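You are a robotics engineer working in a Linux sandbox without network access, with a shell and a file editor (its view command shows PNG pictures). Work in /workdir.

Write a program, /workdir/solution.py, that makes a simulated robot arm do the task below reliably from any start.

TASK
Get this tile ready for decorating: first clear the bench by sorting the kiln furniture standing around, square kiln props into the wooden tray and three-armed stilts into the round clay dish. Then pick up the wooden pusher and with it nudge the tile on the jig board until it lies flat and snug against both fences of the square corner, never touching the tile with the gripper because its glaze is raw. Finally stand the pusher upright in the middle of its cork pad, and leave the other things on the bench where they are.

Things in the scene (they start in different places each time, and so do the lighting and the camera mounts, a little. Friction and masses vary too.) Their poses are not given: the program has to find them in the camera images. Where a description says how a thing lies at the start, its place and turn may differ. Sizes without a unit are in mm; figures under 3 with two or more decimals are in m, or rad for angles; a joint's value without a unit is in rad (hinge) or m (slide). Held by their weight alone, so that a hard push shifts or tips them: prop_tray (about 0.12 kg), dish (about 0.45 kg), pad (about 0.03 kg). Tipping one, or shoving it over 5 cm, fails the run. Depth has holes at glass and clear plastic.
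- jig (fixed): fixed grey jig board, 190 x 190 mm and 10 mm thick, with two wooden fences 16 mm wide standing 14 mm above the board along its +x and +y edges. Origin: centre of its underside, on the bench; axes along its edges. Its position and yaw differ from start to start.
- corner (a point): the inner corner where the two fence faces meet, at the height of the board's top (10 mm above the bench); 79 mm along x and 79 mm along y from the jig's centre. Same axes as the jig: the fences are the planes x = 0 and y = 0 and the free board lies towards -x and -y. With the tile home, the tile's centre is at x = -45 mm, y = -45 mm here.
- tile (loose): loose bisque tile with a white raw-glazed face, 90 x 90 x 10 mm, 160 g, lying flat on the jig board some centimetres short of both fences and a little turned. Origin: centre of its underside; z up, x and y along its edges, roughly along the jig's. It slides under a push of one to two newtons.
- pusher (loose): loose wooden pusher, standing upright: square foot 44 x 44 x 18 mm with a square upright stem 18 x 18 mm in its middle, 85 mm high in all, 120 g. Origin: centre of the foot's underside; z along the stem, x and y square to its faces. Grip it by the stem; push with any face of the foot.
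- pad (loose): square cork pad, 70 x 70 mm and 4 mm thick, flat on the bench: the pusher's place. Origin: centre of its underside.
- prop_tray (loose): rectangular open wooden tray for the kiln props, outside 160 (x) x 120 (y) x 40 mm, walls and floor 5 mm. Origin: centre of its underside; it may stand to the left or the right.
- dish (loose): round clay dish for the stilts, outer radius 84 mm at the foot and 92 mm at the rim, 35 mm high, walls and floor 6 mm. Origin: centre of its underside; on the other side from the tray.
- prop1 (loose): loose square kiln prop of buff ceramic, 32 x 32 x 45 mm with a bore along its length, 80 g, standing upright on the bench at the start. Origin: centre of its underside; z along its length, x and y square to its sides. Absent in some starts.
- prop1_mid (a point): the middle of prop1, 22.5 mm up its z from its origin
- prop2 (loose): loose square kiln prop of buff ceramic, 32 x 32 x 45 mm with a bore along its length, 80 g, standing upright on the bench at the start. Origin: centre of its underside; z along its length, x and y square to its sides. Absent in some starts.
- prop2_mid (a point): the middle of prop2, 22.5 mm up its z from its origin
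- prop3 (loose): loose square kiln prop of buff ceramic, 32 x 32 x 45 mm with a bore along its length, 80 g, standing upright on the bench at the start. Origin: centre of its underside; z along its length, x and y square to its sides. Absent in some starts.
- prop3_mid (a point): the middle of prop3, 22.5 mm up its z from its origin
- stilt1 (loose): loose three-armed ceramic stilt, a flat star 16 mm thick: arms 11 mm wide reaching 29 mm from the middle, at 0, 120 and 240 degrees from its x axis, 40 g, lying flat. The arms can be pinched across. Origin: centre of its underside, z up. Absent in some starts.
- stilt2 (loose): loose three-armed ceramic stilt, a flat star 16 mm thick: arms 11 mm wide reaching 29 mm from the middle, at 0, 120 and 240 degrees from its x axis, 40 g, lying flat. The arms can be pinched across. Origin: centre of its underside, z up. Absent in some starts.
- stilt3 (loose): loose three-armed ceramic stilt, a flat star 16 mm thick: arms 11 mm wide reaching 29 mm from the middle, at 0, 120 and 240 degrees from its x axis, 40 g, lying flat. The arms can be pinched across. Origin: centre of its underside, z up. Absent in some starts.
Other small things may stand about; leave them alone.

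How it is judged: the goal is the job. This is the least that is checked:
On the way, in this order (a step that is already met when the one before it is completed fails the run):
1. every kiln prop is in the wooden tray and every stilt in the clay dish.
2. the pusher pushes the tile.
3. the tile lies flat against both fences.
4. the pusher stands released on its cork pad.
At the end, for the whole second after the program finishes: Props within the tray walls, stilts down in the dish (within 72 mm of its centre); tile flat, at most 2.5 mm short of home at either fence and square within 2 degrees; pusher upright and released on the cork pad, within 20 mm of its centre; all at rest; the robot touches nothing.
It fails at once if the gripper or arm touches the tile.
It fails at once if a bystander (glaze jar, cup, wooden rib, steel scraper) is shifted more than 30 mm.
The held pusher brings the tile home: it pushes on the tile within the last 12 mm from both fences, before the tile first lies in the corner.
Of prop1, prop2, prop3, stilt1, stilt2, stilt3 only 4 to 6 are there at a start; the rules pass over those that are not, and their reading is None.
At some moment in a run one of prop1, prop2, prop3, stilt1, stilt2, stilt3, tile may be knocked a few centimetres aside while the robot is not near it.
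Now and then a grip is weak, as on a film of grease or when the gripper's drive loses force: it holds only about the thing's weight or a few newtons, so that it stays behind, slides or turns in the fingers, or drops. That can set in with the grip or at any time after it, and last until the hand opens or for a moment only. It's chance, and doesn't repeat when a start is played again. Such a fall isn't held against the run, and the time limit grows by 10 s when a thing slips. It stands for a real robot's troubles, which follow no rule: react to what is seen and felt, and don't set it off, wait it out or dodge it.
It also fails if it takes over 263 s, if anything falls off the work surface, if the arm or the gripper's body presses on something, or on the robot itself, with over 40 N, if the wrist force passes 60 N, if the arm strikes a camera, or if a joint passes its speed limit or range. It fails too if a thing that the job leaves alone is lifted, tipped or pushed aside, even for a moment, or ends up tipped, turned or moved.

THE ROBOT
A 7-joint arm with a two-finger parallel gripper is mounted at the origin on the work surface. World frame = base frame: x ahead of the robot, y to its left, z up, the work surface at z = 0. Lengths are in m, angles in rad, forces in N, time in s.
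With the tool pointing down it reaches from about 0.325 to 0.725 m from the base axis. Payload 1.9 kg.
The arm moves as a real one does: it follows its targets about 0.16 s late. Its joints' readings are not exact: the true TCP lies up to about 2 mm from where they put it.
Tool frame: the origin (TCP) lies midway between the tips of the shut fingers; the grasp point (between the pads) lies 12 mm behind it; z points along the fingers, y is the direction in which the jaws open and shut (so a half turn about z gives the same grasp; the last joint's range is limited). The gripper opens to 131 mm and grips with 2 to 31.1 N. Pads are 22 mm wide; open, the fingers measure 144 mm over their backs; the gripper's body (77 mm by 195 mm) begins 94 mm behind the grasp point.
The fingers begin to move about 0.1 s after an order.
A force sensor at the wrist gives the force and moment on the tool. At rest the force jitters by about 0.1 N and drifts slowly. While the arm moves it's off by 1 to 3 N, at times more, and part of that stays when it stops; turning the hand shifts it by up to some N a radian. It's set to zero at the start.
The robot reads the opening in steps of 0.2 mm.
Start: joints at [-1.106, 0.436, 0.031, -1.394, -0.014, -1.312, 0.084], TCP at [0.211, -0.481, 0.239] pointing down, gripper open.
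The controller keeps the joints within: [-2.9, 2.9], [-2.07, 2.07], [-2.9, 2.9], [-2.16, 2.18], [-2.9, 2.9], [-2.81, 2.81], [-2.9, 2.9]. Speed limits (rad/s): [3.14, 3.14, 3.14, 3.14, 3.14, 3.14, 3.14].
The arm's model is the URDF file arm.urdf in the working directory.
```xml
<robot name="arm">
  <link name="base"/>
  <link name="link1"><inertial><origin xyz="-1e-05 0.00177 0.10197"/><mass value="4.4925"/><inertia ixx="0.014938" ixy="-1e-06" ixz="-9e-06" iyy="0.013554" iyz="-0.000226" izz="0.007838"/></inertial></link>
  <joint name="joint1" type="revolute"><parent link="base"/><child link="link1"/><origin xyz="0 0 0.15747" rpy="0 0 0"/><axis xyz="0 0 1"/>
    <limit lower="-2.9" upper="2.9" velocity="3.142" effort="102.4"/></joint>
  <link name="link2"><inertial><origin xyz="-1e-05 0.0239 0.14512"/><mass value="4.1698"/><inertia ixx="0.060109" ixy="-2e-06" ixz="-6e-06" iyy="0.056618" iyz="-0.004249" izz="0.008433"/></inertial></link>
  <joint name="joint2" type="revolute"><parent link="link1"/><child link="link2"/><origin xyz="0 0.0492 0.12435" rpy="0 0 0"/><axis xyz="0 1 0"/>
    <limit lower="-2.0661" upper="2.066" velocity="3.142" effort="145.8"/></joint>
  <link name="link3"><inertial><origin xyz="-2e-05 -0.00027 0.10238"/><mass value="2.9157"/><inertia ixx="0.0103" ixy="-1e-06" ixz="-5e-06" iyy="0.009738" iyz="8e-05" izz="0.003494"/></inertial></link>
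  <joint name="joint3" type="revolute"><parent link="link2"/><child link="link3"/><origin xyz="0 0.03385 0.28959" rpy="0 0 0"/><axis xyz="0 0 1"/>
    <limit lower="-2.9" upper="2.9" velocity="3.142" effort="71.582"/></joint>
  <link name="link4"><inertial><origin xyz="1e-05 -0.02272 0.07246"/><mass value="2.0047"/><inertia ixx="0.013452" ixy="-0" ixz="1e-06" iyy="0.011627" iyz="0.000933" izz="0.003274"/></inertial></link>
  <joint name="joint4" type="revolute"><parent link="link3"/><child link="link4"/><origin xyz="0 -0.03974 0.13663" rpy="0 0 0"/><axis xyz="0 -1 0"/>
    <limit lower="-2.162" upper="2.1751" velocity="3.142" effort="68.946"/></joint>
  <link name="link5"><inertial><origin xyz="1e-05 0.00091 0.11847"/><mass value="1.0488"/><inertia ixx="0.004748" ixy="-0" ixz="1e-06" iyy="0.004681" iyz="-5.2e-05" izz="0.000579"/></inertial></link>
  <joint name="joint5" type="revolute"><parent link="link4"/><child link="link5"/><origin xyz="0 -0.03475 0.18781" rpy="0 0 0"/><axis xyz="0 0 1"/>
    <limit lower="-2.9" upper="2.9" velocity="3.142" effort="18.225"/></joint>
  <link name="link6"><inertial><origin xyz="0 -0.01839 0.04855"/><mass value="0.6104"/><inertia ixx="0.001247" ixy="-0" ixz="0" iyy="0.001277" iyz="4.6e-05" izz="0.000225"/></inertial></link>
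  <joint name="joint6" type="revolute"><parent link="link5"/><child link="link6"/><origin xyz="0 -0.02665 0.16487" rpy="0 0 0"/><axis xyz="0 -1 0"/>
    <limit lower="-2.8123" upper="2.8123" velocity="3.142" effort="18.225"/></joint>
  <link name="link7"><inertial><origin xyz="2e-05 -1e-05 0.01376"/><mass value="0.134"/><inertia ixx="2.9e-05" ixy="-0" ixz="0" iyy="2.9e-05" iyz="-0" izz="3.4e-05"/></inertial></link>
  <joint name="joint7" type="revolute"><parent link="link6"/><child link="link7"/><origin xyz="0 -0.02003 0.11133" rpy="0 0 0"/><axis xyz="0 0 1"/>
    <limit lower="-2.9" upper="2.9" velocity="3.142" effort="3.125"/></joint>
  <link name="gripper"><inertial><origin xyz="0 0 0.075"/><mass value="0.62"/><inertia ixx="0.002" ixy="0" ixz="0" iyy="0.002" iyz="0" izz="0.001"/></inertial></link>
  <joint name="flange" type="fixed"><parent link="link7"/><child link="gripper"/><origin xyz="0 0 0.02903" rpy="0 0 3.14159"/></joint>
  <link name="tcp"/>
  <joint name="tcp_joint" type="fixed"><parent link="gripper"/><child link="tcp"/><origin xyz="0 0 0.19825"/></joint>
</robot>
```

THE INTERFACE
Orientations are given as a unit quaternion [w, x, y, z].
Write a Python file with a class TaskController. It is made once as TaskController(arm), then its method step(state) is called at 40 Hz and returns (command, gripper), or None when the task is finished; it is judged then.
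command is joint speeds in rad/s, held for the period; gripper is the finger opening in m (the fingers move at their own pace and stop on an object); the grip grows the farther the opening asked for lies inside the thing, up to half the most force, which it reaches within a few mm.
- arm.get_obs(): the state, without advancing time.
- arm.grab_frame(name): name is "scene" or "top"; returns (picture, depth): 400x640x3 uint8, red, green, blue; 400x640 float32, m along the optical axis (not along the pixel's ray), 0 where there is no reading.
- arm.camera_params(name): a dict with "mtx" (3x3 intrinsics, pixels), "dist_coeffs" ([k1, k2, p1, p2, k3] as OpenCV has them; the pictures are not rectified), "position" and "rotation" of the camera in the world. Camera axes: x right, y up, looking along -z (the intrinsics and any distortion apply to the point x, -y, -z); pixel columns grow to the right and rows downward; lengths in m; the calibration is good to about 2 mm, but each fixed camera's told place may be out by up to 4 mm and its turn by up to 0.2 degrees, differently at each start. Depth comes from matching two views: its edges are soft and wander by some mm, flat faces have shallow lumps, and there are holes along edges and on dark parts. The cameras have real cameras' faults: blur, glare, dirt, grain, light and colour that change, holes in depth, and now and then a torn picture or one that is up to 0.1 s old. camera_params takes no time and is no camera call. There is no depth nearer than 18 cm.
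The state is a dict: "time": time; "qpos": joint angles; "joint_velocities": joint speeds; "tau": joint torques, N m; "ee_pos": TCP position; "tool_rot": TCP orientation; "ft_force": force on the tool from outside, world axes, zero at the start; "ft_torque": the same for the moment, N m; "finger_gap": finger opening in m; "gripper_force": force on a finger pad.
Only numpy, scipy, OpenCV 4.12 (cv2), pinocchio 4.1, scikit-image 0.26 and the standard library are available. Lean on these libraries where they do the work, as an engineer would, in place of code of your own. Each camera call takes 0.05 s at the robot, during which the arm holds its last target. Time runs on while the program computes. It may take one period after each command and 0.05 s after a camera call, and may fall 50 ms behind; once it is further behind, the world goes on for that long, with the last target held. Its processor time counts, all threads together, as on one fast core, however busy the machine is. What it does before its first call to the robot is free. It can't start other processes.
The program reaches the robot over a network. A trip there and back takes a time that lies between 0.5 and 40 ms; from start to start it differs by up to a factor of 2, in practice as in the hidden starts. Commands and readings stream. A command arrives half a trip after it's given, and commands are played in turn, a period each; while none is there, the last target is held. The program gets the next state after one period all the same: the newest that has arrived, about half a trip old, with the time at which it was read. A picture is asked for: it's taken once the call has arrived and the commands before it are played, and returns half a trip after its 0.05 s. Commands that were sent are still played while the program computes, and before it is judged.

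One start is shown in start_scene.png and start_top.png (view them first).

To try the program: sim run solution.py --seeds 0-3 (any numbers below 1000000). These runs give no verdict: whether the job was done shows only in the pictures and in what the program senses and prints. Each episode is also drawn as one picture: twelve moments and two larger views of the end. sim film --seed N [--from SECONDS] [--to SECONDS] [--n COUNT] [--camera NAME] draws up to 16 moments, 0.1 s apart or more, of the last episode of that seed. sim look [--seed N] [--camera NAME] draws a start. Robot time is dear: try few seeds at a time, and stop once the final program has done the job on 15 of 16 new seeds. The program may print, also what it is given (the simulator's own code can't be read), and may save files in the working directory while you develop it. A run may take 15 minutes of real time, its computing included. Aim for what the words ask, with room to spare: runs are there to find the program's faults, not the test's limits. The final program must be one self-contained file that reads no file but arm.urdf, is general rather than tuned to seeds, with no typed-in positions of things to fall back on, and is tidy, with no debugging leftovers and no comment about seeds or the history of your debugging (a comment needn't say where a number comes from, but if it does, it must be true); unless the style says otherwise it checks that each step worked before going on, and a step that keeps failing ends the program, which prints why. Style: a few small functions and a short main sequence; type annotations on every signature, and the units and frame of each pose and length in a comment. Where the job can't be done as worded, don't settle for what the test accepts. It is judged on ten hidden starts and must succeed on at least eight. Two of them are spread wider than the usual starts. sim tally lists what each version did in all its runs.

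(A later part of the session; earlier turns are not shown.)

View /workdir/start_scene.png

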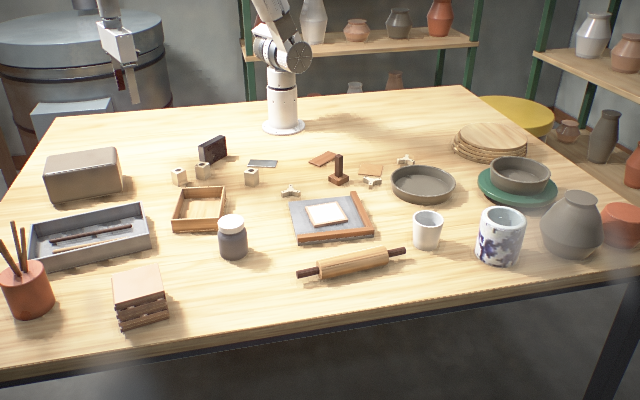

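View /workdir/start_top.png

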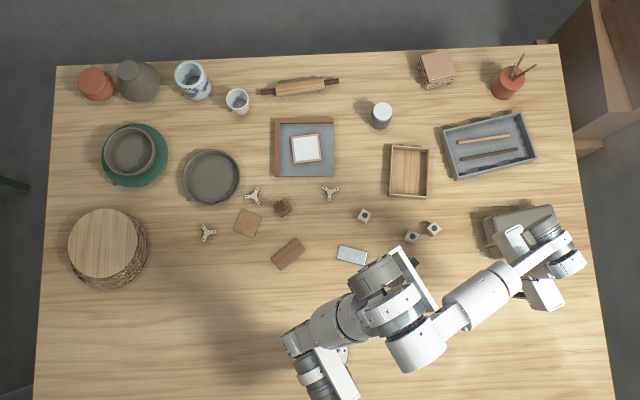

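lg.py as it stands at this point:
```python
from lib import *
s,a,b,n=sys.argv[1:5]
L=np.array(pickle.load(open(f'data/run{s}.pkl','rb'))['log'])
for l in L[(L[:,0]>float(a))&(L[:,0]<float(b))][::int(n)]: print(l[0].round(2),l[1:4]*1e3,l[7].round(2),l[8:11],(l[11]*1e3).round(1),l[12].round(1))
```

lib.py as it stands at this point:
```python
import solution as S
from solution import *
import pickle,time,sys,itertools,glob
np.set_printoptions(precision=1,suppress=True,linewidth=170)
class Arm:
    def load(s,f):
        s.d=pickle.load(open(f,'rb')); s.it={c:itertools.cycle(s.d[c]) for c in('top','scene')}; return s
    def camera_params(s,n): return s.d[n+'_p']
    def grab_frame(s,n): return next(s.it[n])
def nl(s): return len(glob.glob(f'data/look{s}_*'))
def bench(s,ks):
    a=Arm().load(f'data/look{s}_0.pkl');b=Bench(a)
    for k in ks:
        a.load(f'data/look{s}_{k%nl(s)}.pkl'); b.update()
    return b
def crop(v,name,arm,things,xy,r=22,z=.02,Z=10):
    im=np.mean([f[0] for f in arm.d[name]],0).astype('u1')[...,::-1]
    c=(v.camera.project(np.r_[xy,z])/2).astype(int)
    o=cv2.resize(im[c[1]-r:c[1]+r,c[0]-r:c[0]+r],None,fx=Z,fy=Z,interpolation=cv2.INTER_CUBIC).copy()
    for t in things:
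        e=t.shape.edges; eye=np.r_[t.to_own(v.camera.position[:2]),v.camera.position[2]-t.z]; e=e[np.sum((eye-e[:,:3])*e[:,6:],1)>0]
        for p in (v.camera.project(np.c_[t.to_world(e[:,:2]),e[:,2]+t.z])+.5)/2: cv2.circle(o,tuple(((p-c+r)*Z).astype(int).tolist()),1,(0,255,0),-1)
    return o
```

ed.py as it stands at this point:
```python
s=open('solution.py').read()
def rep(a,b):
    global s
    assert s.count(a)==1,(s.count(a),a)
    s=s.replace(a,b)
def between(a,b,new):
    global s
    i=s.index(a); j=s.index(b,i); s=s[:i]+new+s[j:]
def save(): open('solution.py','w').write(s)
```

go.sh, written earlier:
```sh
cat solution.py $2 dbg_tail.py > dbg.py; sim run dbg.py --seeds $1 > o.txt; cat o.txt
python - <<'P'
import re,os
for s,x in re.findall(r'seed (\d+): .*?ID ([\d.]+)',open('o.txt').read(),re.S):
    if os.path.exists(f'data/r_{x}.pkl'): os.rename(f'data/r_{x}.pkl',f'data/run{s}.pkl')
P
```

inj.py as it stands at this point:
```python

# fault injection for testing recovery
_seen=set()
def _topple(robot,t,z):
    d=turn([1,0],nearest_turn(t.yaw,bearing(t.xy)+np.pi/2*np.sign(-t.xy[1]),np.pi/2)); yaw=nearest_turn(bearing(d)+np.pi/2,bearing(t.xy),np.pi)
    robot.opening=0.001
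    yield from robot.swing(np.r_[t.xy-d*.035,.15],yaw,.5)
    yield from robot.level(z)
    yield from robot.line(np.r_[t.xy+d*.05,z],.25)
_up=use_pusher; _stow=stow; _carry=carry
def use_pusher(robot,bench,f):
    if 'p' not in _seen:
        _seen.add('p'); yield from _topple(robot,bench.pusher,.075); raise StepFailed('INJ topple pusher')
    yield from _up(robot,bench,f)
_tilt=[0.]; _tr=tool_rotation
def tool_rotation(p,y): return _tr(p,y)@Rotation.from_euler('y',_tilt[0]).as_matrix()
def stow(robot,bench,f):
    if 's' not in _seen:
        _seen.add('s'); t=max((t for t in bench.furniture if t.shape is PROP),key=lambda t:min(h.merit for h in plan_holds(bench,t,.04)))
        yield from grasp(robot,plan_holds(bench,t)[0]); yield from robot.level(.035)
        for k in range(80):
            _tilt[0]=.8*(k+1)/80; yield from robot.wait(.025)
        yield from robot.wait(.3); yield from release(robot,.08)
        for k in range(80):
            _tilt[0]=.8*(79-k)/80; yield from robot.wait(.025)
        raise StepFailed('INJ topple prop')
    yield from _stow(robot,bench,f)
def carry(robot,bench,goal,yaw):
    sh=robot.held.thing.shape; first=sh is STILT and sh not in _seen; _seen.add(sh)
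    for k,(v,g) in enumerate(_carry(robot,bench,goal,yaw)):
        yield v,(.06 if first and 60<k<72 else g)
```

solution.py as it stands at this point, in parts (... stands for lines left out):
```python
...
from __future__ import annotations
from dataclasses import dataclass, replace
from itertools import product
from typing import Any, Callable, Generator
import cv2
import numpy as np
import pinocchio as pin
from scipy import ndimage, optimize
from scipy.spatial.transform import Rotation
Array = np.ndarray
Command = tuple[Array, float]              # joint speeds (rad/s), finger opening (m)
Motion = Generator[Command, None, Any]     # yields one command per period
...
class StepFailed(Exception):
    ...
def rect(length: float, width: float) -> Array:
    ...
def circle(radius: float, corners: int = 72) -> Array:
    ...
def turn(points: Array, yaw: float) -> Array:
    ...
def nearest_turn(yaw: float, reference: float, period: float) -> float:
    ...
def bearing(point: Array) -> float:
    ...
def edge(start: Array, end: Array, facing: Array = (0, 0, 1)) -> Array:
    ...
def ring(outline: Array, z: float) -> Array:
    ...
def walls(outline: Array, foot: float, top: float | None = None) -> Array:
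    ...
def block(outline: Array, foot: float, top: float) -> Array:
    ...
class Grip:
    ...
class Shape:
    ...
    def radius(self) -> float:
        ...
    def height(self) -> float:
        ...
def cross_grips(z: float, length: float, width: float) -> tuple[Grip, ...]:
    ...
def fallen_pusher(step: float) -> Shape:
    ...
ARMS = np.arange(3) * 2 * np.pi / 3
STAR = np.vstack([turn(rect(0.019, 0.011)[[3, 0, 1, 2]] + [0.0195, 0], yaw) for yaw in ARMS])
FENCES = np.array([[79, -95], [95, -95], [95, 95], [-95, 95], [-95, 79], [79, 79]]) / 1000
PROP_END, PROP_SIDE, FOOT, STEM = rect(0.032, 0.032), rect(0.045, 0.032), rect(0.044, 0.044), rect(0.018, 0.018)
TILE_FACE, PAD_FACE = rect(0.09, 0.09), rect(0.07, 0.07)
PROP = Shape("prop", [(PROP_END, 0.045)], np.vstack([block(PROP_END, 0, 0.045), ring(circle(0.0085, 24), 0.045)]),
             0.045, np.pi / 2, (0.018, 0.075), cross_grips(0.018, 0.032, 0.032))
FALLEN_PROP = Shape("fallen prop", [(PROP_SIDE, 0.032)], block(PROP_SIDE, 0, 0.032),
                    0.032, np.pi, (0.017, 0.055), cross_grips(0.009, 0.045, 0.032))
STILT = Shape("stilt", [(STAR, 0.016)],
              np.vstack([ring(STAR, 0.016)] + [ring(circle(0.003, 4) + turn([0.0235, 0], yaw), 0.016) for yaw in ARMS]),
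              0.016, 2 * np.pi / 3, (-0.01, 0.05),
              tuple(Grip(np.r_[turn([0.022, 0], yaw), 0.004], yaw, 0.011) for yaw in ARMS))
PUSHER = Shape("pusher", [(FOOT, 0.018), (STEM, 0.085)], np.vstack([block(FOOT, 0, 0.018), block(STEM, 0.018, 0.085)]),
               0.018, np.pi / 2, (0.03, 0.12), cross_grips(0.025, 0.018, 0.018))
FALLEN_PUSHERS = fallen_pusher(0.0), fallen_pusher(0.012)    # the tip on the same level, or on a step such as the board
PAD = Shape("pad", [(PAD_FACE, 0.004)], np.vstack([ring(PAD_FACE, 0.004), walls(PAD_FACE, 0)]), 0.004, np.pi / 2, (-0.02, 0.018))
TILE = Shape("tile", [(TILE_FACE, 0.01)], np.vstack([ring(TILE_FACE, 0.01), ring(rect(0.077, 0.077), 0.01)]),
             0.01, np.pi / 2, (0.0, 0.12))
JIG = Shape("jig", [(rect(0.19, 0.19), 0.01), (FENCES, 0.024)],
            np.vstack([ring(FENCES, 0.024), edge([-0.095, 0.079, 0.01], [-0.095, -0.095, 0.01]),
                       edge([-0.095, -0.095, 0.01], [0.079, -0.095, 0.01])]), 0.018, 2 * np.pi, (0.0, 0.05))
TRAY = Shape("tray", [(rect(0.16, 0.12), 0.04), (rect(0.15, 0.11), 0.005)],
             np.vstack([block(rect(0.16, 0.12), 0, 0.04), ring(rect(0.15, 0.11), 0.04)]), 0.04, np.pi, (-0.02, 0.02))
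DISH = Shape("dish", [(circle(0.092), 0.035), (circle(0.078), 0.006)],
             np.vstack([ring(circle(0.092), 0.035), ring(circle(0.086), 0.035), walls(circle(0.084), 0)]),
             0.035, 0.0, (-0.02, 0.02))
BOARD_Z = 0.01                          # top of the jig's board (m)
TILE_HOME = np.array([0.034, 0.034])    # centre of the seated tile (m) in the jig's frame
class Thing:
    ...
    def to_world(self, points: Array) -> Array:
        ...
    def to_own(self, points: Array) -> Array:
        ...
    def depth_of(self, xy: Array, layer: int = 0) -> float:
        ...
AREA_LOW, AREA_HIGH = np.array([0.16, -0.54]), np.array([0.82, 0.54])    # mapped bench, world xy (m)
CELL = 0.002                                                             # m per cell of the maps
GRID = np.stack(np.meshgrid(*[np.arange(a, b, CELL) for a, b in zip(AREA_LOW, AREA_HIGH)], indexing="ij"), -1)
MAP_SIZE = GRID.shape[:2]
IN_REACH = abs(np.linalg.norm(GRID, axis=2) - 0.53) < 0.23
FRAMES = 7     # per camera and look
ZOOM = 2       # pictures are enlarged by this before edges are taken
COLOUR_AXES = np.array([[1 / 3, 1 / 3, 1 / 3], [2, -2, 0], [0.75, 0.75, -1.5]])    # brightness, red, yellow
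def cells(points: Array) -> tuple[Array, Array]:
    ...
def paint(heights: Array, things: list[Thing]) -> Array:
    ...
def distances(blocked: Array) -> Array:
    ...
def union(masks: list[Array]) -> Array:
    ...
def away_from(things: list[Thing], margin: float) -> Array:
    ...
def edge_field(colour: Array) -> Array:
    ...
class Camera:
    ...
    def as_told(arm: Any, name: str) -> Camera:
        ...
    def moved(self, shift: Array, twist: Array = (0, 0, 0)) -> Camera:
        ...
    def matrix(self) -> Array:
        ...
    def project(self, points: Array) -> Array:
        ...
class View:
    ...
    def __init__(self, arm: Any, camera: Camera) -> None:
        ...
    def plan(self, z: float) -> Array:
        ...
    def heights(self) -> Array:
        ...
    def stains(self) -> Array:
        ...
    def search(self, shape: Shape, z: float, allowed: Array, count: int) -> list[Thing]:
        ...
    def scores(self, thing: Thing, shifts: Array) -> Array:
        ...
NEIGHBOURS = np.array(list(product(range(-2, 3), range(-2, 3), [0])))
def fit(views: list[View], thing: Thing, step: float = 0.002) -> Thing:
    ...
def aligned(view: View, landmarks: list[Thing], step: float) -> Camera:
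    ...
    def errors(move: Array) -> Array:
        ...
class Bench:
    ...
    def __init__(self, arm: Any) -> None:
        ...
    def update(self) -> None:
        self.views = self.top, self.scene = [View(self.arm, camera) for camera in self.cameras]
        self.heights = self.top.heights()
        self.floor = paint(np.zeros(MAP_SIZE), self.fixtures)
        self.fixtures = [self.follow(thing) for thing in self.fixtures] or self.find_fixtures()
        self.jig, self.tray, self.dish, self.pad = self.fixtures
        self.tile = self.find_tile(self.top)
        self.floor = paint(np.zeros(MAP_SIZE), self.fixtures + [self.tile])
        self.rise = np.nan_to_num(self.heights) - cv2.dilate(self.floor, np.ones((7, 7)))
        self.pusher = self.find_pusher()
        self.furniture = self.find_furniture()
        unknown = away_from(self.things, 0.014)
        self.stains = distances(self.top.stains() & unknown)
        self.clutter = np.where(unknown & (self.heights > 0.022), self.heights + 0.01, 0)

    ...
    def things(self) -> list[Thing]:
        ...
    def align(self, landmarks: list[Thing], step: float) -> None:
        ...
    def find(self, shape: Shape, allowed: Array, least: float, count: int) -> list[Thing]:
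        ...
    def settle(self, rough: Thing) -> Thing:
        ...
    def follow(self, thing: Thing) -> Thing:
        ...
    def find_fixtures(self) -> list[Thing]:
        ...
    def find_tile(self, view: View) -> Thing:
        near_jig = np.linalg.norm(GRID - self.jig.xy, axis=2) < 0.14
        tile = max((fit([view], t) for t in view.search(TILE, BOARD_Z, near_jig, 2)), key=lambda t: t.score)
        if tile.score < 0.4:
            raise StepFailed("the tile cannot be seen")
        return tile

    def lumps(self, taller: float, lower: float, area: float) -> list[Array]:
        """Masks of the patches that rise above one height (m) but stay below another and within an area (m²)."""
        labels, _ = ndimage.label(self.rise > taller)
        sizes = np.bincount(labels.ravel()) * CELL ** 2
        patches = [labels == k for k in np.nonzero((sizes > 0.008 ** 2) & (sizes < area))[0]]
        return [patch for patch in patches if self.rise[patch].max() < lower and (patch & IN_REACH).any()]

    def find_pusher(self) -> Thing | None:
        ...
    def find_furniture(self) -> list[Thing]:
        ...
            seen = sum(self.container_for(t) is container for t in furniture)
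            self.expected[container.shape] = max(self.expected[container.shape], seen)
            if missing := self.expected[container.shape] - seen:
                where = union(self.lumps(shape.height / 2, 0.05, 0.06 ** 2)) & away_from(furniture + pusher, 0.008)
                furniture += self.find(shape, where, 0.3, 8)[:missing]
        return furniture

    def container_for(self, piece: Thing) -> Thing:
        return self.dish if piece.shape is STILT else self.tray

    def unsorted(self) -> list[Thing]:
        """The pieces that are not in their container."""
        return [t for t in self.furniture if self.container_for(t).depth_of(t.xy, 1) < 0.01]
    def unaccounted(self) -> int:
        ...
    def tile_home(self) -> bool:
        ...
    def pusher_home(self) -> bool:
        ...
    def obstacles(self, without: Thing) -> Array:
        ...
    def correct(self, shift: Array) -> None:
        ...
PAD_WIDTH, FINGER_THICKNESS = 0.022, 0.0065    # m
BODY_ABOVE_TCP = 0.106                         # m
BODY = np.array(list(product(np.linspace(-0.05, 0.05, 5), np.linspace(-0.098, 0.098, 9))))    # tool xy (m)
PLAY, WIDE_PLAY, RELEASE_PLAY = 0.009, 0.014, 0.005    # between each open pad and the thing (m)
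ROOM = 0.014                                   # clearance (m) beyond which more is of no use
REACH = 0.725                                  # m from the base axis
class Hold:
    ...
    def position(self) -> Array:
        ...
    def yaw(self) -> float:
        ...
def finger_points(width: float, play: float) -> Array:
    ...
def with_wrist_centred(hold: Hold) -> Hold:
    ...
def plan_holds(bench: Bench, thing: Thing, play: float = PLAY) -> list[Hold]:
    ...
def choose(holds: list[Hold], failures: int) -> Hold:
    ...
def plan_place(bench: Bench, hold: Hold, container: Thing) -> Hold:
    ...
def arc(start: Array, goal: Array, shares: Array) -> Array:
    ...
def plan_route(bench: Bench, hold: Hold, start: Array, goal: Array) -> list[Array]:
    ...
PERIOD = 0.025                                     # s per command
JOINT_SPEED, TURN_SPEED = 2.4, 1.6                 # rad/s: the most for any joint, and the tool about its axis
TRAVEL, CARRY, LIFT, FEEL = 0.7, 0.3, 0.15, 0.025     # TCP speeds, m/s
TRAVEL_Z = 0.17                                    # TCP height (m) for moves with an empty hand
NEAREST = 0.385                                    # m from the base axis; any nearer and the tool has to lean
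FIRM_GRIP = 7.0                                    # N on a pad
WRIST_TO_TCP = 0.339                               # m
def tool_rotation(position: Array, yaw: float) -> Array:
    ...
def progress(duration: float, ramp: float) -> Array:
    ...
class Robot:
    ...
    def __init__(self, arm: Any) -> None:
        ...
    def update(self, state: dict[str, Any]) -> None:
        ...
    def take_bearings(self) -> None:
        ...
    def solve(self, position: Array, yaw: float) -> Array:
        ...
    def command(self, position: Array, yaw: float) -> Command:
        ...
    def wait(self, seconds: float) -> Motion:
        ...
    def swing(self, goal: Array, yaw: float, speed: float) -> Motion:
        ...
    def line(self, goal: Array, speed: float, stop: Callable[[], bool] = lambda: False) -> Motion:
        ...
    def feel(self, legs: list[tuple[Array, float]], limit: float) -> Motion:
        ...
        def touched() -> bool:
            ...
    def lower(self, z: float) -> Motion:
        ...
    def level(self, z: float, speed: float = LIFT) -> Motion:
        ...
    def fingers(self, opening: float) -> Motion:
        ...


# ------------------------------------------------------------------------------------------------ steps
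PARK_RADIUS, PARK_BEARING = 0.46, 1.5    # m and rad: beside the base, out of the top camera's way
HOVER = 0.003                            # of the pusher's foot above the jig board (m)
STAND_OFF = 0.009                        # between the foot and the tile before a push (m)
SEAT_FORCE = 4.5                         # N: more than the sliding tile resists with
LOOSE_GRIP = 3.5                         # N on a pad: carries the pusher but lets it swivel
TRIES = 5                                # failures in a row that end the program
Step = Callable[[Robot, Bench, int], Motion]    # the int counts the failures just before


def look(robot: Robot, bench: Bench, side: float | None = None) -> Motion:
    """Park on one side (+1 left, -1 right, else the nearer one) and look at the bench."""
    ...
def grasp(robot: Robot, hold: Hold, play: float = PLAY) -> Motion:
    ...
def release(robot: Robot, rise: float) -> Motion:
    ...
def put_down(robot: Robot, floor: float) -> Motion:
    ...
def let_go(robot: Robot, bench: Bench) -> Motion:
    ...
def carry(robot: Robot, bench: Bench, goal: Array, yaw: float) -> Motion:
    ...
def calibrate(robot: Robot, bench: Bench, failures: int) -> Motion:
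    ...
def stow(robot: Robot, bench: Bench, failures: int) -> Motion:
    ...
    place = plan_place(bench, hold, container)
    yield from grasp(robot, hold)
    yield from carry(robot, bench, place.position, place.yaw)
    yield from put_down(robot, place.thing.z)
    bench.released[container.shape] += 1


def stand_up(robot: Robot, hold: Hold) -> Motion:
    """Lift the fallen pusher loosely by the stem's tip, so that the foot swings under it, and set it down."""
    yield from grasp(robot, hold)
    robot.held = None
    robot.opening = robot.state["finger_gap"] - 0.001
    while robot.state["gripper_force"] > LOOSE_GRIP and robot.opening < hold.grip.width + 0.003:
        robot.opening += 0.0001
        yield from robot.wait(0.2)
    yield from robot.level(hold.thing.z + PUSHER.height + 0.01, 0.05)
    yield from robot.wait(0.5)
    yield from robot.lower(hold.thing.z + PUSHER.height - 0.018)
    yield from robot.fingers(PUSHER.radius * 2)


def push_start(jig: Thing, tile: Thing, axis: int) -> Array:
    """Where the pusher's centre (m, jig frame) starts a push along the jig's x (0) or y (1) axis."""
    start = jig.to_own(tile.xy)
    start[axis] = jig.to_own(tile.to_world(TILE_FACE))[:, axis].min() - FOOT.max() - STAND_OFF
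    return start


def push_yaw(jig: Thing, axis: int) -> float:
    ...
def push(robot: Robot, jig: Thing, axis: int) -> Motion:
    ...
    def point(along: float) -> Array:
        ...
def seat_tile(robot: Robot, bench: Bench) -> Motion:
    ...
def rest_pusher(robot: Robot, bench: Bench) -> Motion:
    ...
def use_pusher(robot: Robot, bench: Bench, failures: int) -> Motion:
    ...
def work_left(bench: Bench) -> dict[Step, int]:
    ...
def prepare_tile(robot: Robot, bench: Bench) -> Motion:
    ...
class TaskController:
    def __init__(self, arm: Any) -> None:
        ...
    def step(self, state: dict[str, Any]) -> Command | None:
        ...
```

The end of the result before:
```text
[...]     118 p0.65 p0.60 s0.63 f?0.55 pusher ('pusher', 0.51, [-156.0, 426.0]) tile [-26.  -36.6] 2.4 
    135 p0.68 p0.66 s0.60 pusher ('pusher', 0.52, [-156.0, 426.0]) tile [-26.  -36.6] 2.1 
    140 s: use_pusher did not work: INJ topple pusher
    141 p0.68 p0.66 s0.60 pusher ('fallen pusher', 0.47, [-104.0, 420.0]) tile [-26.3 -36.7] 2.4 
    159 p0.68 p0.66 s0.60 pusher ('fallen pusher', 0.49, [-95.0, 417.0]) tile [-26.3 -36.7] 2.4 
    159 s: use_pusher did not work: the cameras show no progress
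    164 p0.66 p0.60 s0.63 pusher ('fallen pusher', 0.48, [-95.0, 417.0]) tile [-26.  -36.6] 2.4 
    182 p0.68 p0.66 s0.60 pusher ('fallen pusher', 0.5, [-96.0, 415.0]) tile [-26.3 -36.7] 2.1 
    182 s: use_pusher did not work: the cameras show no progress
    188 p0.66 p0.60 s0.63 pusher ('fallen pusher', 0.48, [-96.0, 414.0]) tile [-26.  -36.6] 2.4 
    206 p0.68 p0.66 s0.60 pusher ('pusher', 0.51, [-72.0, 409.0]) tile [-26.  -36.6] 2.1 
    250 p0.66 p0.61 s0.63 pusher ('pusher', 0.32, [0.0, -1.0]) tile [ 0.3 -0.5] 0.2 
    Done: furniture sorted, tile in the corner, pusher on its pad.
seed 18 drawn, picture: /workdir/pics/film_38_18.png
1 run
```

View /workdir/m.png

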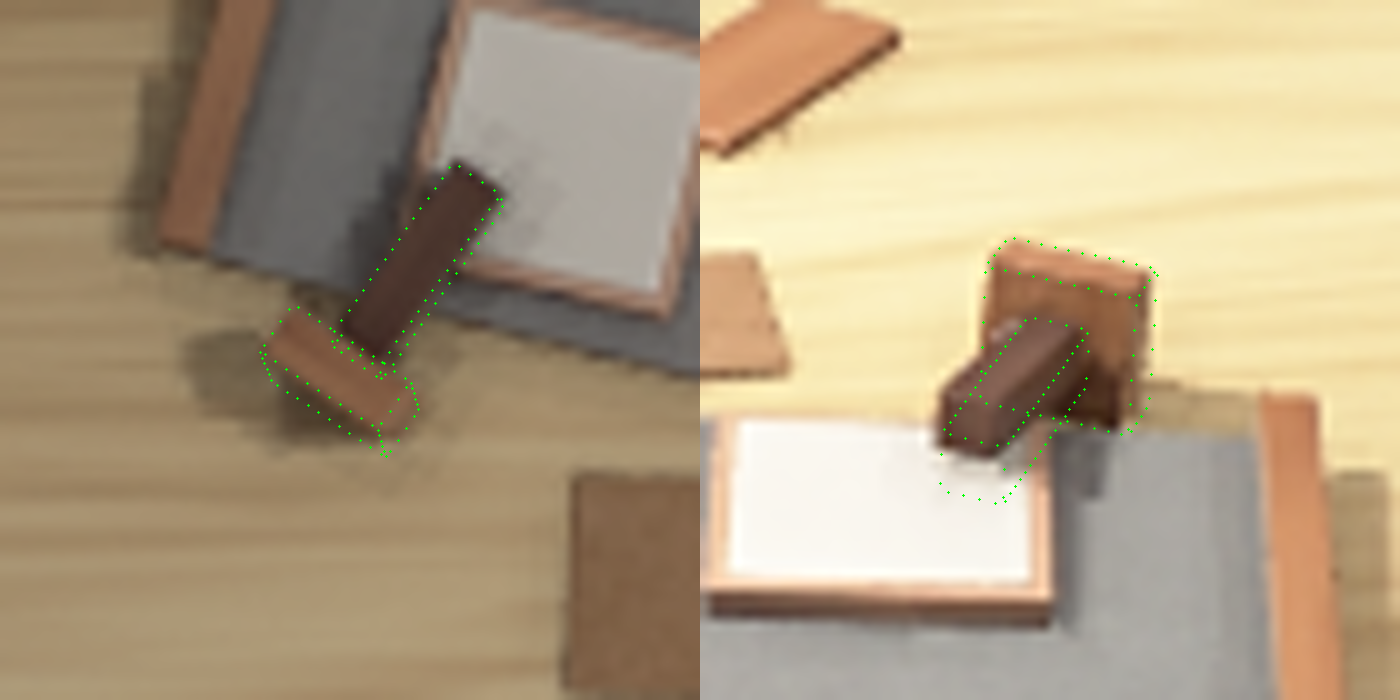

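```bash
cd /workdir; python lg.py 18 149.5 158 8; echo;python lg.py 18 196 205 12; python lg.py 18 69 72.5 6; python - <<'E'
from lib import *
b=bench(18,[0,-1]);print(b.pusher.score,[fit([v],b.pusher,.001).score for v in b.views],b.rise[cells(b.pusher.xy)])
cv2.imwrite('m.png',np.hstack([crop(v,n,b.arm,[b.pusher],b.pusher.xy,r=30) for v,n in((b.top,'top'),(b.scene,'scene'))]+[crop(b.top,'top',b.arm,b.furniture,b.tray.xy,r=30)]))
for s in range(2,8):
    b=bench(s,[0,-1]); print(s,[round(b.rise[p].max()*1e3) for p in b.lumps(.03,.11,.05**2) if np.linalg.norm(GRID[p].mean(0)-b.pad.xy)<.04])
E
```

View /workdir/m.png

```text
149.52 [385.7 316.2   4.3] -0.13 [ 0.  -1.9  0.3] 17.8 15.5
149.72 [385.7 316.2   4.3] -0.13 [ 0.  -1.9  0.4] 17.8 15.5
149.92 [385.8 316.2   4.3] -0.13 [ 0.1 -1.7  0.6] 17.8 15.5
150.12 [385.7 316.2   4.3] -0.13 [ 0.1 -1.7  0.6] 17.8 15.5
150.32 [385.7 316.2   4.3] -0.13 [ 0.  -1.7  0.9] 17.8 15.5
150.52 [385.7 316.2   4.3] -0.13 [ 0.1 -1.7  0.8] 17.8 15.5
150.72 [385.7 316.2   4.3] -0.13 [ 0.2 -1.8  0.8] 17.8 15.5
150.92 [385.7 316.2   4.3] -0.13 [ 0.2 -1.7  0.9] 17.8 13.5
151.12 [385.7 316.2   4.3] -0.13 [ 0.1 -1.7  0.8] 18.1 10.7
151.32 [385.7 316.2   4.3] -0.13 [ 0.1 -1.7  0.8] 18.1 8.0
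151.52 [385.7 316.2   4.3] -0.13 [ 0.1 -1.7  0.8] 18.1 5.5
151.72 [385.7 316.2   4.3] -0.13 [ 0.2 -1.7  0.8] 18.1 3.3
151.92 [384.3 315.1   5. ] -0.13 [-0.6 -2.5 -0.4] 18.1 1.8
152.12 [384.9 315.6  14.6] -0.13 [-0.3 -2.2 -0.1] 18.1 0.6
152.32 [385.3 316.   25. ] -0.13 [-0.5 -1.5 -0.8] 18.1 0.3
152.52 [385.6 316.1  35.1] -0.13 [ 0.2 -2.9 -1. ] 18.1 0.1
152.72 [385.6 316.1  45. ] -0.13 [-0.2 -2.2 -0.6] 18.1 0.0
152.92 [385.6 316.1  55. ] -0.13 [ 0.2 -1.9  0.2] 18.1 0.0
153.12 [385.6 316.1  64.9] -0.13 [ 1.  -1.8 -0.2] 18.1 0.0
153.32 [385.6 316.   74.9] -0.13 [ 0.5 -1.8  0.2] 18.1 0.0
153.52 [385.6 316.   84.9] -0.13 [-0.3 -2.   0.1] 18.1 0.0
153.72 [385.8 316.2  93.5] -0.13 [ 0.  -2.4  0.8] 18.1 0.0
153.92 [385.5 315.9  95. ] -0.13 [ 0.  -1.8 -0.2] 18.1 0.0
154.12 [385.5 316.1  95.1] -0.13 [ 0.3 -2.1 -0.1] 18.1 0.0
154.32 [385.5 316.1  95.2] -0.13 [ 0.2 -2.   0. ] 18.1 0.0
154.52 [385.5 316.2  95.2] -0.13 [ 0.2 -1.9 -0. ] 18.1 0.0
154.72 [385.5 316.2  95.2] -0.13 [ 0.2 -2.1 -0.1] 18.1 0.0
154.92 [386.1 316.7  93.1] -0.13 [-0.3 -1.8 -0.1] 18.1 0.0
155.12 [385.7 316.3  87.6] -0.13 [-0.5 -1.8 -0.2] 18.1 0.0
155.32 [385.6 316.2  82.4] -0.13 [ 0.1 -2.1  0.5] 18.1 0.0
155.52 [385.6 316.2  77.4] -0.13 [ 0.3 -2.3  0.1] 18.1 0.0
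155.72 [385.6 316.2  72.4] -0.13 [ 0.3 -2.2  0.2] 18.1 0.0
155.92 [385.5 316.1  68.1] -0.13 [ 0.2 -2.2  0.5] 18.1 0.0
156.12 [385.6 316.2  67.3] -0.13 [-0.  -1.9  0.4] 18.1 0.0
156.32 [385.6 316.2  67.3] -0.13 [ 0.1 -1.9  0.2] 31.2 0.0
156.52 [385.6 316.2  67.3] -0.13 [ 0.  -2.   0.2] 61.0 0.0
156.72 [385.6 316.2  67.2] -0.13 [ 0.1 -2.1  0.4] 62.2 0.0
156.92 [385.5 316.2  67.2] -0.13 [ 0.2 -1.9  0.2] 62.2 0.0
157.12 [384.2 315.1  88.9] -0.13 [ 0.  -1.3 -2. ] 62.2 0.0
157.32 [385.8 316.5 143.5] -0.13 [-0.5 -1.2  0.4] 62.2 0.0
157.52 [385.7 316.4 168.5] -0.12 [ 0.  -2.3  0.5] 62.2 0.0
157.72 [375.1 325.7 170.5] 0.15 [ 1.  -3.5  0.9] 62.2 0.0
157.92 [303.3 383.  177.5] 0.72 [ 3.6 -3.6  0.2] 62.2 0.0

196.02 [393.3 309.1  16.3] -0.16 [-0.  -2.1  0.2] 36.1 0.0
196.32 [393.3 309.1   8.8] -0.16 [ 0.1 -1.7  0.1] 36.1 0.0
196.62 [393.3 309.1   4.4] -0.16 [ 0.1 -1.7  0.1] 36.1 0.0
196.92 [393.4 309.3   4.4] -0.16 [ 0.3 -1.9  0. ] 18.1 8.4
197.22 [393.4 309.2   4.3] -0.16 [ 0.2 -1.7  0.4] 17.8 15.5
197.52 [393.4 309.2   4.3] -0.16 [ 0.2 -1.8  0.5] 18.1 4.6
197.82 [393.4 309.2   4.3] -0.16 [-0.1 -1.8  0.5] 18.1 4.5
198.12 [393.4 309.2   4.3] -0.16 [ 0.1 -1.8  0.6] 18.1 4.5
198.42 [393.4 309.2   4.3] -0.16 [ 0.1 -1.7  0.5] 18.1 4.5
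198.72 [393.4 309.2   4.3] -0.16 [ 0.2 -1.7  0.6] 17.8 12.6
199.02 [393.4 309.2   4.3] -0.16 [ 0.3 -1.7  0.5] 18.1 6.1
199.32 [393.4 309.2   4.3] -0.16 [ 0.2 -1.5  0.6] 18.1 2.9
199.62 [391.9 307.9   8. ] -0.16 [-0.9 -2.4 -1.1] 18.1 2.9
199.92 [393.1 308.9  23.7] -0.16 [-0.  -1.7 -0.4] 18.1 2.8
200.22 [393.2 309.   38.7] -0.16 [-0.3 -1.7 -1. ] 18.1 2.8
200.52 [393.2 309.   53.7] -0.16 [ 0.3 -1.5 -0.4] 18.1 2.8
200.82 [393.3 309.   68.6] -0.16 [-0.2 -2.1 -1.7] 18.1 2.8
201.12 [393.2 308.9  83.6] -0.16 [ 0.3 -2.  -1.5] 18.1 2.8
201.42 [393.5 309.1  94.7] -0.16 [ 0.3 -1.6 -1.2] 18.1 2.8
201.72 [393.2 309.   95. ] -0.16 [ 0.2 -1.9 -1.1] 18.1 2.8
202.02 [393.2 309.1  95.2] -0.16 [ 0.  -1.6 -1. ] 18.1 2.8
202.32 [393.2 309.1  95.2] -0.16 [ 0.  -1.9 -0.9] 18.1 2.8
202.62 [393.5 309.3  90.9] -0.16 [ 0.4 -1.2 -1.2] 18.1 2.8
202.92 [393.3 309.2  83. ] -0.16 [ 0.2 -2.1 -1.1] 18.1 2.8
203.22 [393.3 309.1  75.5] -0.16 [ 0.2 -2.  -0.9] 18.1 2.8
203.52 [392.9 309.2  72.7] -0.16 [-0.8 -1.8  0. ] 22.7 0.0
203.82 [392.9 308.7  73.9] -0.16 [ 0.4 -2.  -0.1] 61.7 0.0
204.12 [393.1 309.2  74.4] -0.16 [ 0.2 -2.1  0. ] 62.2 0.0
204.42 [392.7 309.  110. ] -0.16 [ 0.9 -2.5 -0.3] 62.2 0.0
204.72 [394.1 309.7 168.8] -0.15 [ 0.5 -1.1  0.1] 62.2 0.0
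69.01 [403.4 -40.3  53.3] 0.11 [ 0.4 -2.4  0.2] 50.0 0.0
69.16 [403.4 -40.4  52.2] 0.11 [ 0.3 -2.2  0.3] 50.0 0.0
69.31 [403.2 -40.4  48.9] 0.11 [ 0.2 -2.5  0.3] 50.0 0.0
69.46 [403.1 -40.4  45.2] 0.11 [ 0.4 -1.8  0.1] 50.0 0.0
69.61 [403.1 -40.5  41.5] 0.11 [ 0.8 -2.7  0.2] 50.0 0.0
69.76 [403.2 -40.5  37.7] 0.11 [ 0.3 -2.2  0.4] 50.0 0.0
69.91 [403.1 -40.5  34. ] 0.11 [ 0.3 -2.2  0.4] 50.0 0.0
70.06 [403.2 -40.5  30.3] 0.11 [ 0.1 -2.4 -0.1] 50.0 0.0
70.21 [403.2 -40.5  26.5] 0.11 [ 0.6 -2.3  0.5] 50.0 0.0
70.36 [403.2 -40.5  22.8] 0.11 [ 0.7 -1.3  0. ] 50.0 0.0
70.51 [403.  -40.5  19.5] 0.11 [ 0.4 -2.3  0.1] 50.0 0.0
70.66 [403.1 -40.5  18.4] 0.11 [ 0.3 -2.3  0.1] 50.0 0.0
70.81 [403.2 -40.5  18.3] 0.11 [ 0.2 -2.2  0.2] 50.0 0.0
70.96 [403.2 -40.5  18.3] 0.11 [ 0.3 -2.   0.4] 32.0 6.2
71.11 [403.2 -40.5  18.3] 0.11 [ 0.6 -2.3  0.4] 32.0 15.5
71.26 [403.2 -40.5  18.3] 0.11 [ 0.6 -2.3 -0. ] 32.0 2.8
71.41 [401.3 -40.5  23.4] 0.11 [ 0.2 -2.3 -0.5] 32.0 2.7
71.56 [402.8 -40.5  38.2] 0.11 [-0.2 -2.2 -0. ] 32.0 2.7
71.71 [403.3 -40.6  53.8] 0.11 [ 1.2 -2.4 -1. ] 4.9 0.0
71.86 [403.4 -40.6  60.4] 0.11 [ 0.1 -2.5 -0.4] 21.2 0.0
72.01 [402.8 -40.5  60.6] 0.11 [ 0.2 -2.2  0.1] 33.4 0.0
72.16 [402.8 -40.5  60.7] 0.11 [ 0.2 -2.2 -0. ] 33.9 0.0
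72.31 [402.9 -40.5  60.8] 0.11 [ 0.2 -2.2 -0.1] 33.9 0.0
72.46 [403.  -40.5  60.9] 0.11 [ 0.3 -2.2  0.1] 33.9 0.0
0.3244917266766687 [np.float64(0.2988082266330213), np.float64(0.3689376350133387)] 0.06522228089483147
2 [63]
3 [70]
4 [67]
5 [62]
6 [62]
7 [69]
```

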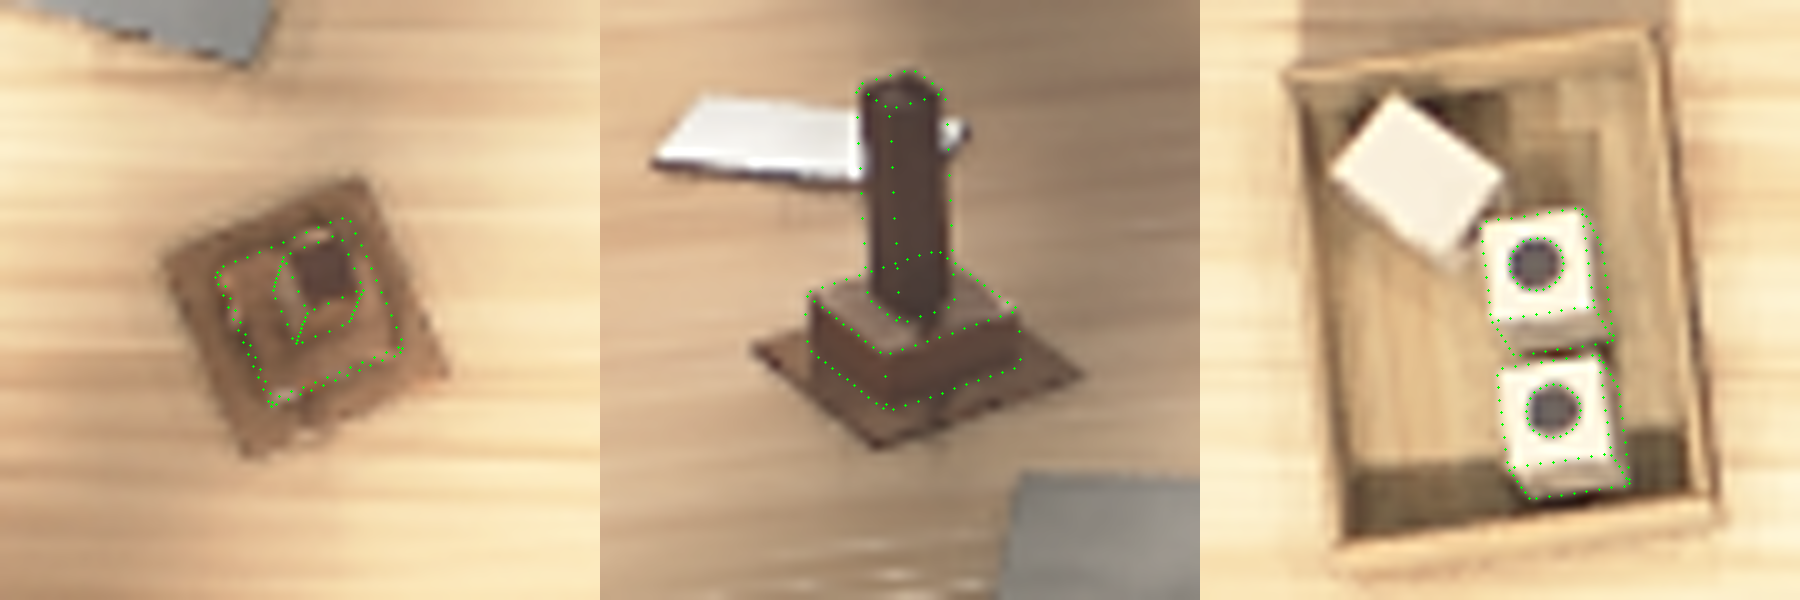

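```bash
cd /workdir; python - <<'E'
from ed import *
between("    def lumps(","    def container_for",'''    def lumps(self, mask: Array, lower: float, area: float) -> list[Array]:
        """Masks of the mask's patches, tallest first, that stay below a height (m) and within an area (m²)."""
        labels, _ = ndimage.label(mask)
        sizes = np.bincount(labels.ravel()) * CELL ** 2
        patches = [labels == k for k in np.nonzero((sizes > 0.008 ** 2) & (sizes < area))[0]]
        patches = [patch for patch in patches if self.rise[patch].max() < lower and (patch & IN_REACH).any()]
        return sorted(patches, key=lambda patch: -self.rise[patch].max())

    def find_pusher(self) -> Thing | None:
        """The pusher, upright or fallen. Its foot hardly shows against the cork, so the search starts from the stem."""
        stems = self.lumps(self.rise > 0.03, 0.11, 0.05 ** 2)[:4]
        spots = [self.settle(Thing(PUSHER, GRID[patch][self.rise[patch].argmax()], 0.0)) for patch in stems]
        matches = [fit(self.views, fit(self.views, replace(spot, yaw=yaw), 0.004), 0.0015)
                   for spot in spots for yaw in (0, np.pi / 6, np.pi / 3)] + self.find(PUSHER, IN_REACH, 0, 3)
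        best = max(matches, key=lambda t: t.score, default=None)
        on_pad = [t for t in matches if self.pad.depth_of(t.xy) > 0 and self.rise[cells(t.xy)] > 0.048 and t.score > 0.22]
        if best and best.score > 0.42:
            return best
        if on_pad:
            return max(on_pad, key=lambda t: t.score)
        where = union(self.lumps(self.rise > 0.015, 0.06, 0.07 ** 2))
        matches += [t for shape in FALLEN_PUSHERS for t in self.find(shape, where, 0, 4)]
        return max((t for t in matches if t.score > 0.32), key=lambda t: t.score, default=None)

    def find_furniture(self) -> list[Thing]:
        """All props and stilts. Pieces seen before and now missing are looked for as fallen or askew."""
        pusher = [self.pusher] if self.pusher else []
        free = away_from(pusher, 0.0) & IN_REACH
        furniture = self.find(PROP, free, 0.45, 6) + self.find(STILT, free, 0.39, 6)
        for container, shape, least in ((self.tray, FALLEN_PROP, 0.36), (self.dish, STILT, 0.3)):
            seen = sum(self.container_for(t) is container for t in furniture)
            self.expected[container.shape] = max(self.expected[container.shape], seen)
            if missing := self.expected[container.shape] - seen:
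                unexplained = (self.rise > shape.height / 2) & away_from(furniture + pusher, 0.008)
                furniture += self.find(shape, union(self.lumps(unexplained, 0.05, 0.06 ** 2)), least, 8)[:missing]
        return furniture

''')
rep('''        self.clutter = np.where(unknown & (self.heights > 0.022), self.heights + 0.01, 0)
''','''        unknown |= away_from(self.furniture + [self.tile] + ([self.pusher] if self.pusher else []), 0.014)
        self.clutter = np.where(unknown & (self.rise > 0.022), self.heights + 0.01, 0)
''') if 0 else None
rep('''        unknown = away_from(self.things, 0.014)
        self.stains = distances(self.top.stains() & unknown)
        self.clutter = np.where(unknown & (self.heights > 0.022), self.heights + 0.01, 0)
''','''        self.stains = distances(self.top.stains() & away_from(self.things, 0.014))
        unknown = away_from([t for t in self.things if t.shape.grips], 0.014) & (self.rise > 0.022)
        self.clutter = np.where(unknown, self.heights + 0.01, 0)
''')
between("def stand_up(","def push_start",'''def loosely(robot: Robot, motion: Motion) -> Motion:
    """Run a motion while trimming the opening so that the pads only just carry the pusher."""
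    for command in motion:
        robot.opening += LOOSEN_GAIN * (robot.state["gripper_force"] - LOOSE_GRIP)
        yield command


def stand_up(robot: Robot, hold: Hold) -> Motion:
    """Lift the fallen pusher loosely by the stem's tip, so that the foot swings under it, and set it down."""
    yield from grasp(robot, hold)
    robot.held, robot.opening = None, robot.state["finger_gap"] - 0.0004
    for motion in (robot.wait(2.5), robot.level(hold.position[2] + PUSHER.height + 0.005, 0.05), robot.wait(0.5),
                   robot.lower(hold.thing.z + PUSHER.height - 0.018)):
        yield from loosely(robot, motion)
    yield from robot.fingers(PUSHER.radius * 2)


''')
between("LOOSE_GRIP = ","TRIES","LOOSE_GRIP = 2.8                         # N on a pad: carries the pusher but lets it swivel\nLOOSEN_GAIN = 1.5e-6                     # m of opening per N and period\n")
save()
s=open('inj.py').read()
s=s.replace("if 's' not in _seen:","if 's' not in _seen and sum(t.shape is PROP for t in bench.unsorted())>1:").replace("first=sh is STILT and","first=sh is PROP and")
s=s.replace("60<k<72","85<k<97")
open('inj.py','w').write(s)
E
bash go.sh 8-9 inj.py
```

```text
seed 8: ran (212.72 s, 22.05 s of it while the program computed)
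  peaks (forces smoothed over 0.04 s; joint_speed as a share of its limit): {'wrist_N': 5.77, 'joint_speed': 0.52}
  printed:
    ID 0.20495
    1 p?0.68 p?0.57 s?0.66 s?0.65 s?0.64 pusher ('pusher', 0.53, [-197.0, 146.0]) tile [-29.4 -40.9] -3.4 
    21 p?0.68 p?0.58 s?0.66 s?0.66 s?0.65 pusher ('pusher', 0.53, [-196.0, 147.0]) tile [-29.1 -40.9] -3.4 
    23 p?0.68 p?0.58 s?0.66 s?0.66 s?0.65 pusher ('pusher', 0.52, [-196.0, 146.0]) tile [-29.  -41.1] -3.7 [1.2 2.4 0. ]
    36 s: stow did not work: INJ topple prop
    38 p?0.68 s?0.66 s?0.66 s?0.65 f?0.55 pusher ('pusher', 0.52, [-196.0, 146.0]) tile [-29.2 -41. ] -3.7 
    48 s: stow did not work: the prop slipped out of the fingers
    51 s?0.68 s?0.66 s?0.64 f?0.61 f?0.56 pusher ('pusher', 0.55, [-196.0, 146.0]) tile [-29.  -41.1] -3.4 
    66 s?0.66 s?0.65 s?0.62 f0.63 f?0.60 pusher ('pusher', 0.52, [-196.0, 146.0]) tile [-29.  -41.1] -3.7 
    73 s: stow did not work: the fallen prop slipped out of the fingers
    76 s?0.66 s?0.66 s?0.62 f0.63 f?0.61 pusher ('pusher', 0.52, [-196.0, 147.0]) tile [-29.  -41.1] -3.7 
    91 s?0.66 s?0.65 s?0.62 pusher ('pusher', 0.52, [-196.0, 146.0]) tile [-29.  -41.1] -3.7 
    107 s?0.67 s0.66 s?0.65 pusher ('pusher', 0.55, [-196.0, 146.0]) tile [-29.  -41.1] -3.4 
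    123 s?0.67 s0.66 s0.61 pusher ('pusher', 0.55, [-196.0, 146.0]) tile [-29.  -41.1] -3.4 
    141 s0.66 s0.62 s0.61 pusher ('pusher', 0.55, [-196.0, 146.0]) tile [-29.  -41.1] -3.4 
    145 s: use_pusher did not work: INJ topple pusher
    146 s0.66 s0.62 s0.62 pusher ('fallen pusher', 0.52, [-150.0, 125.0]) tile [-29.  -41.1] -3.4 
    164 s0.66 s0.62 s0.62 pusher ('pusher', 0.58, [-102.0, 103.0]) tile [-29.  -41.1] -3.4 
    210 s0.66 s0.62 s0.61 pusher ('pusher', 0.49, [2.0, -2.0]) tile [ 0.1 -0.1] 0.1 
    Done: furniture sorted, tile in the corner, pusher on its pad.
seed 9: stopped at 43.84 s: joint 7 passed its speed limit (43.84 s, 12.01 s of it while the program computed)
  peaks (forces smoothed over 0.04 s; joint_speed as a share of its limit): {'wrist_N': 7.13, 'joint_speed': 1.27}
  printed:
    ID 0.18206
    1 p?0.66 p?0.58 p?0.54 s?0.61 s?0.61 s?0.58 pusher ('pusher', 0.53, [-20.0, -460.0]) tile [-32.7 -28.1] 12.4 
    21 p?0.66 p?0.57 p?0.54 s?0.61 s?0.60 s?0.57 pusher ('pusher', 0.53, [-21.0, -460.0]) tile [-32.6 -28.3] 12.5 
    23 p?0.66 p?0.56 p?0.54 s?0.61 s?0.61 s?0.58 pusher ('pusher', 0.53, [-21.0, -460.0]) tile [-33.  -28.1] 12.2 [-4.4 -0.8  0. ]
    37 s: stow did not work: INJ topple prop
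    38 p?0.66 s?0.61 s?0.60 pusher None tile [-68.6  -6.4] -7.0 
seed 8 drawn, picture: /workdir/pics/film_40_8.png
seed 9 drawn, picture: /workdir/pics/film_40_9.png
2 run
```

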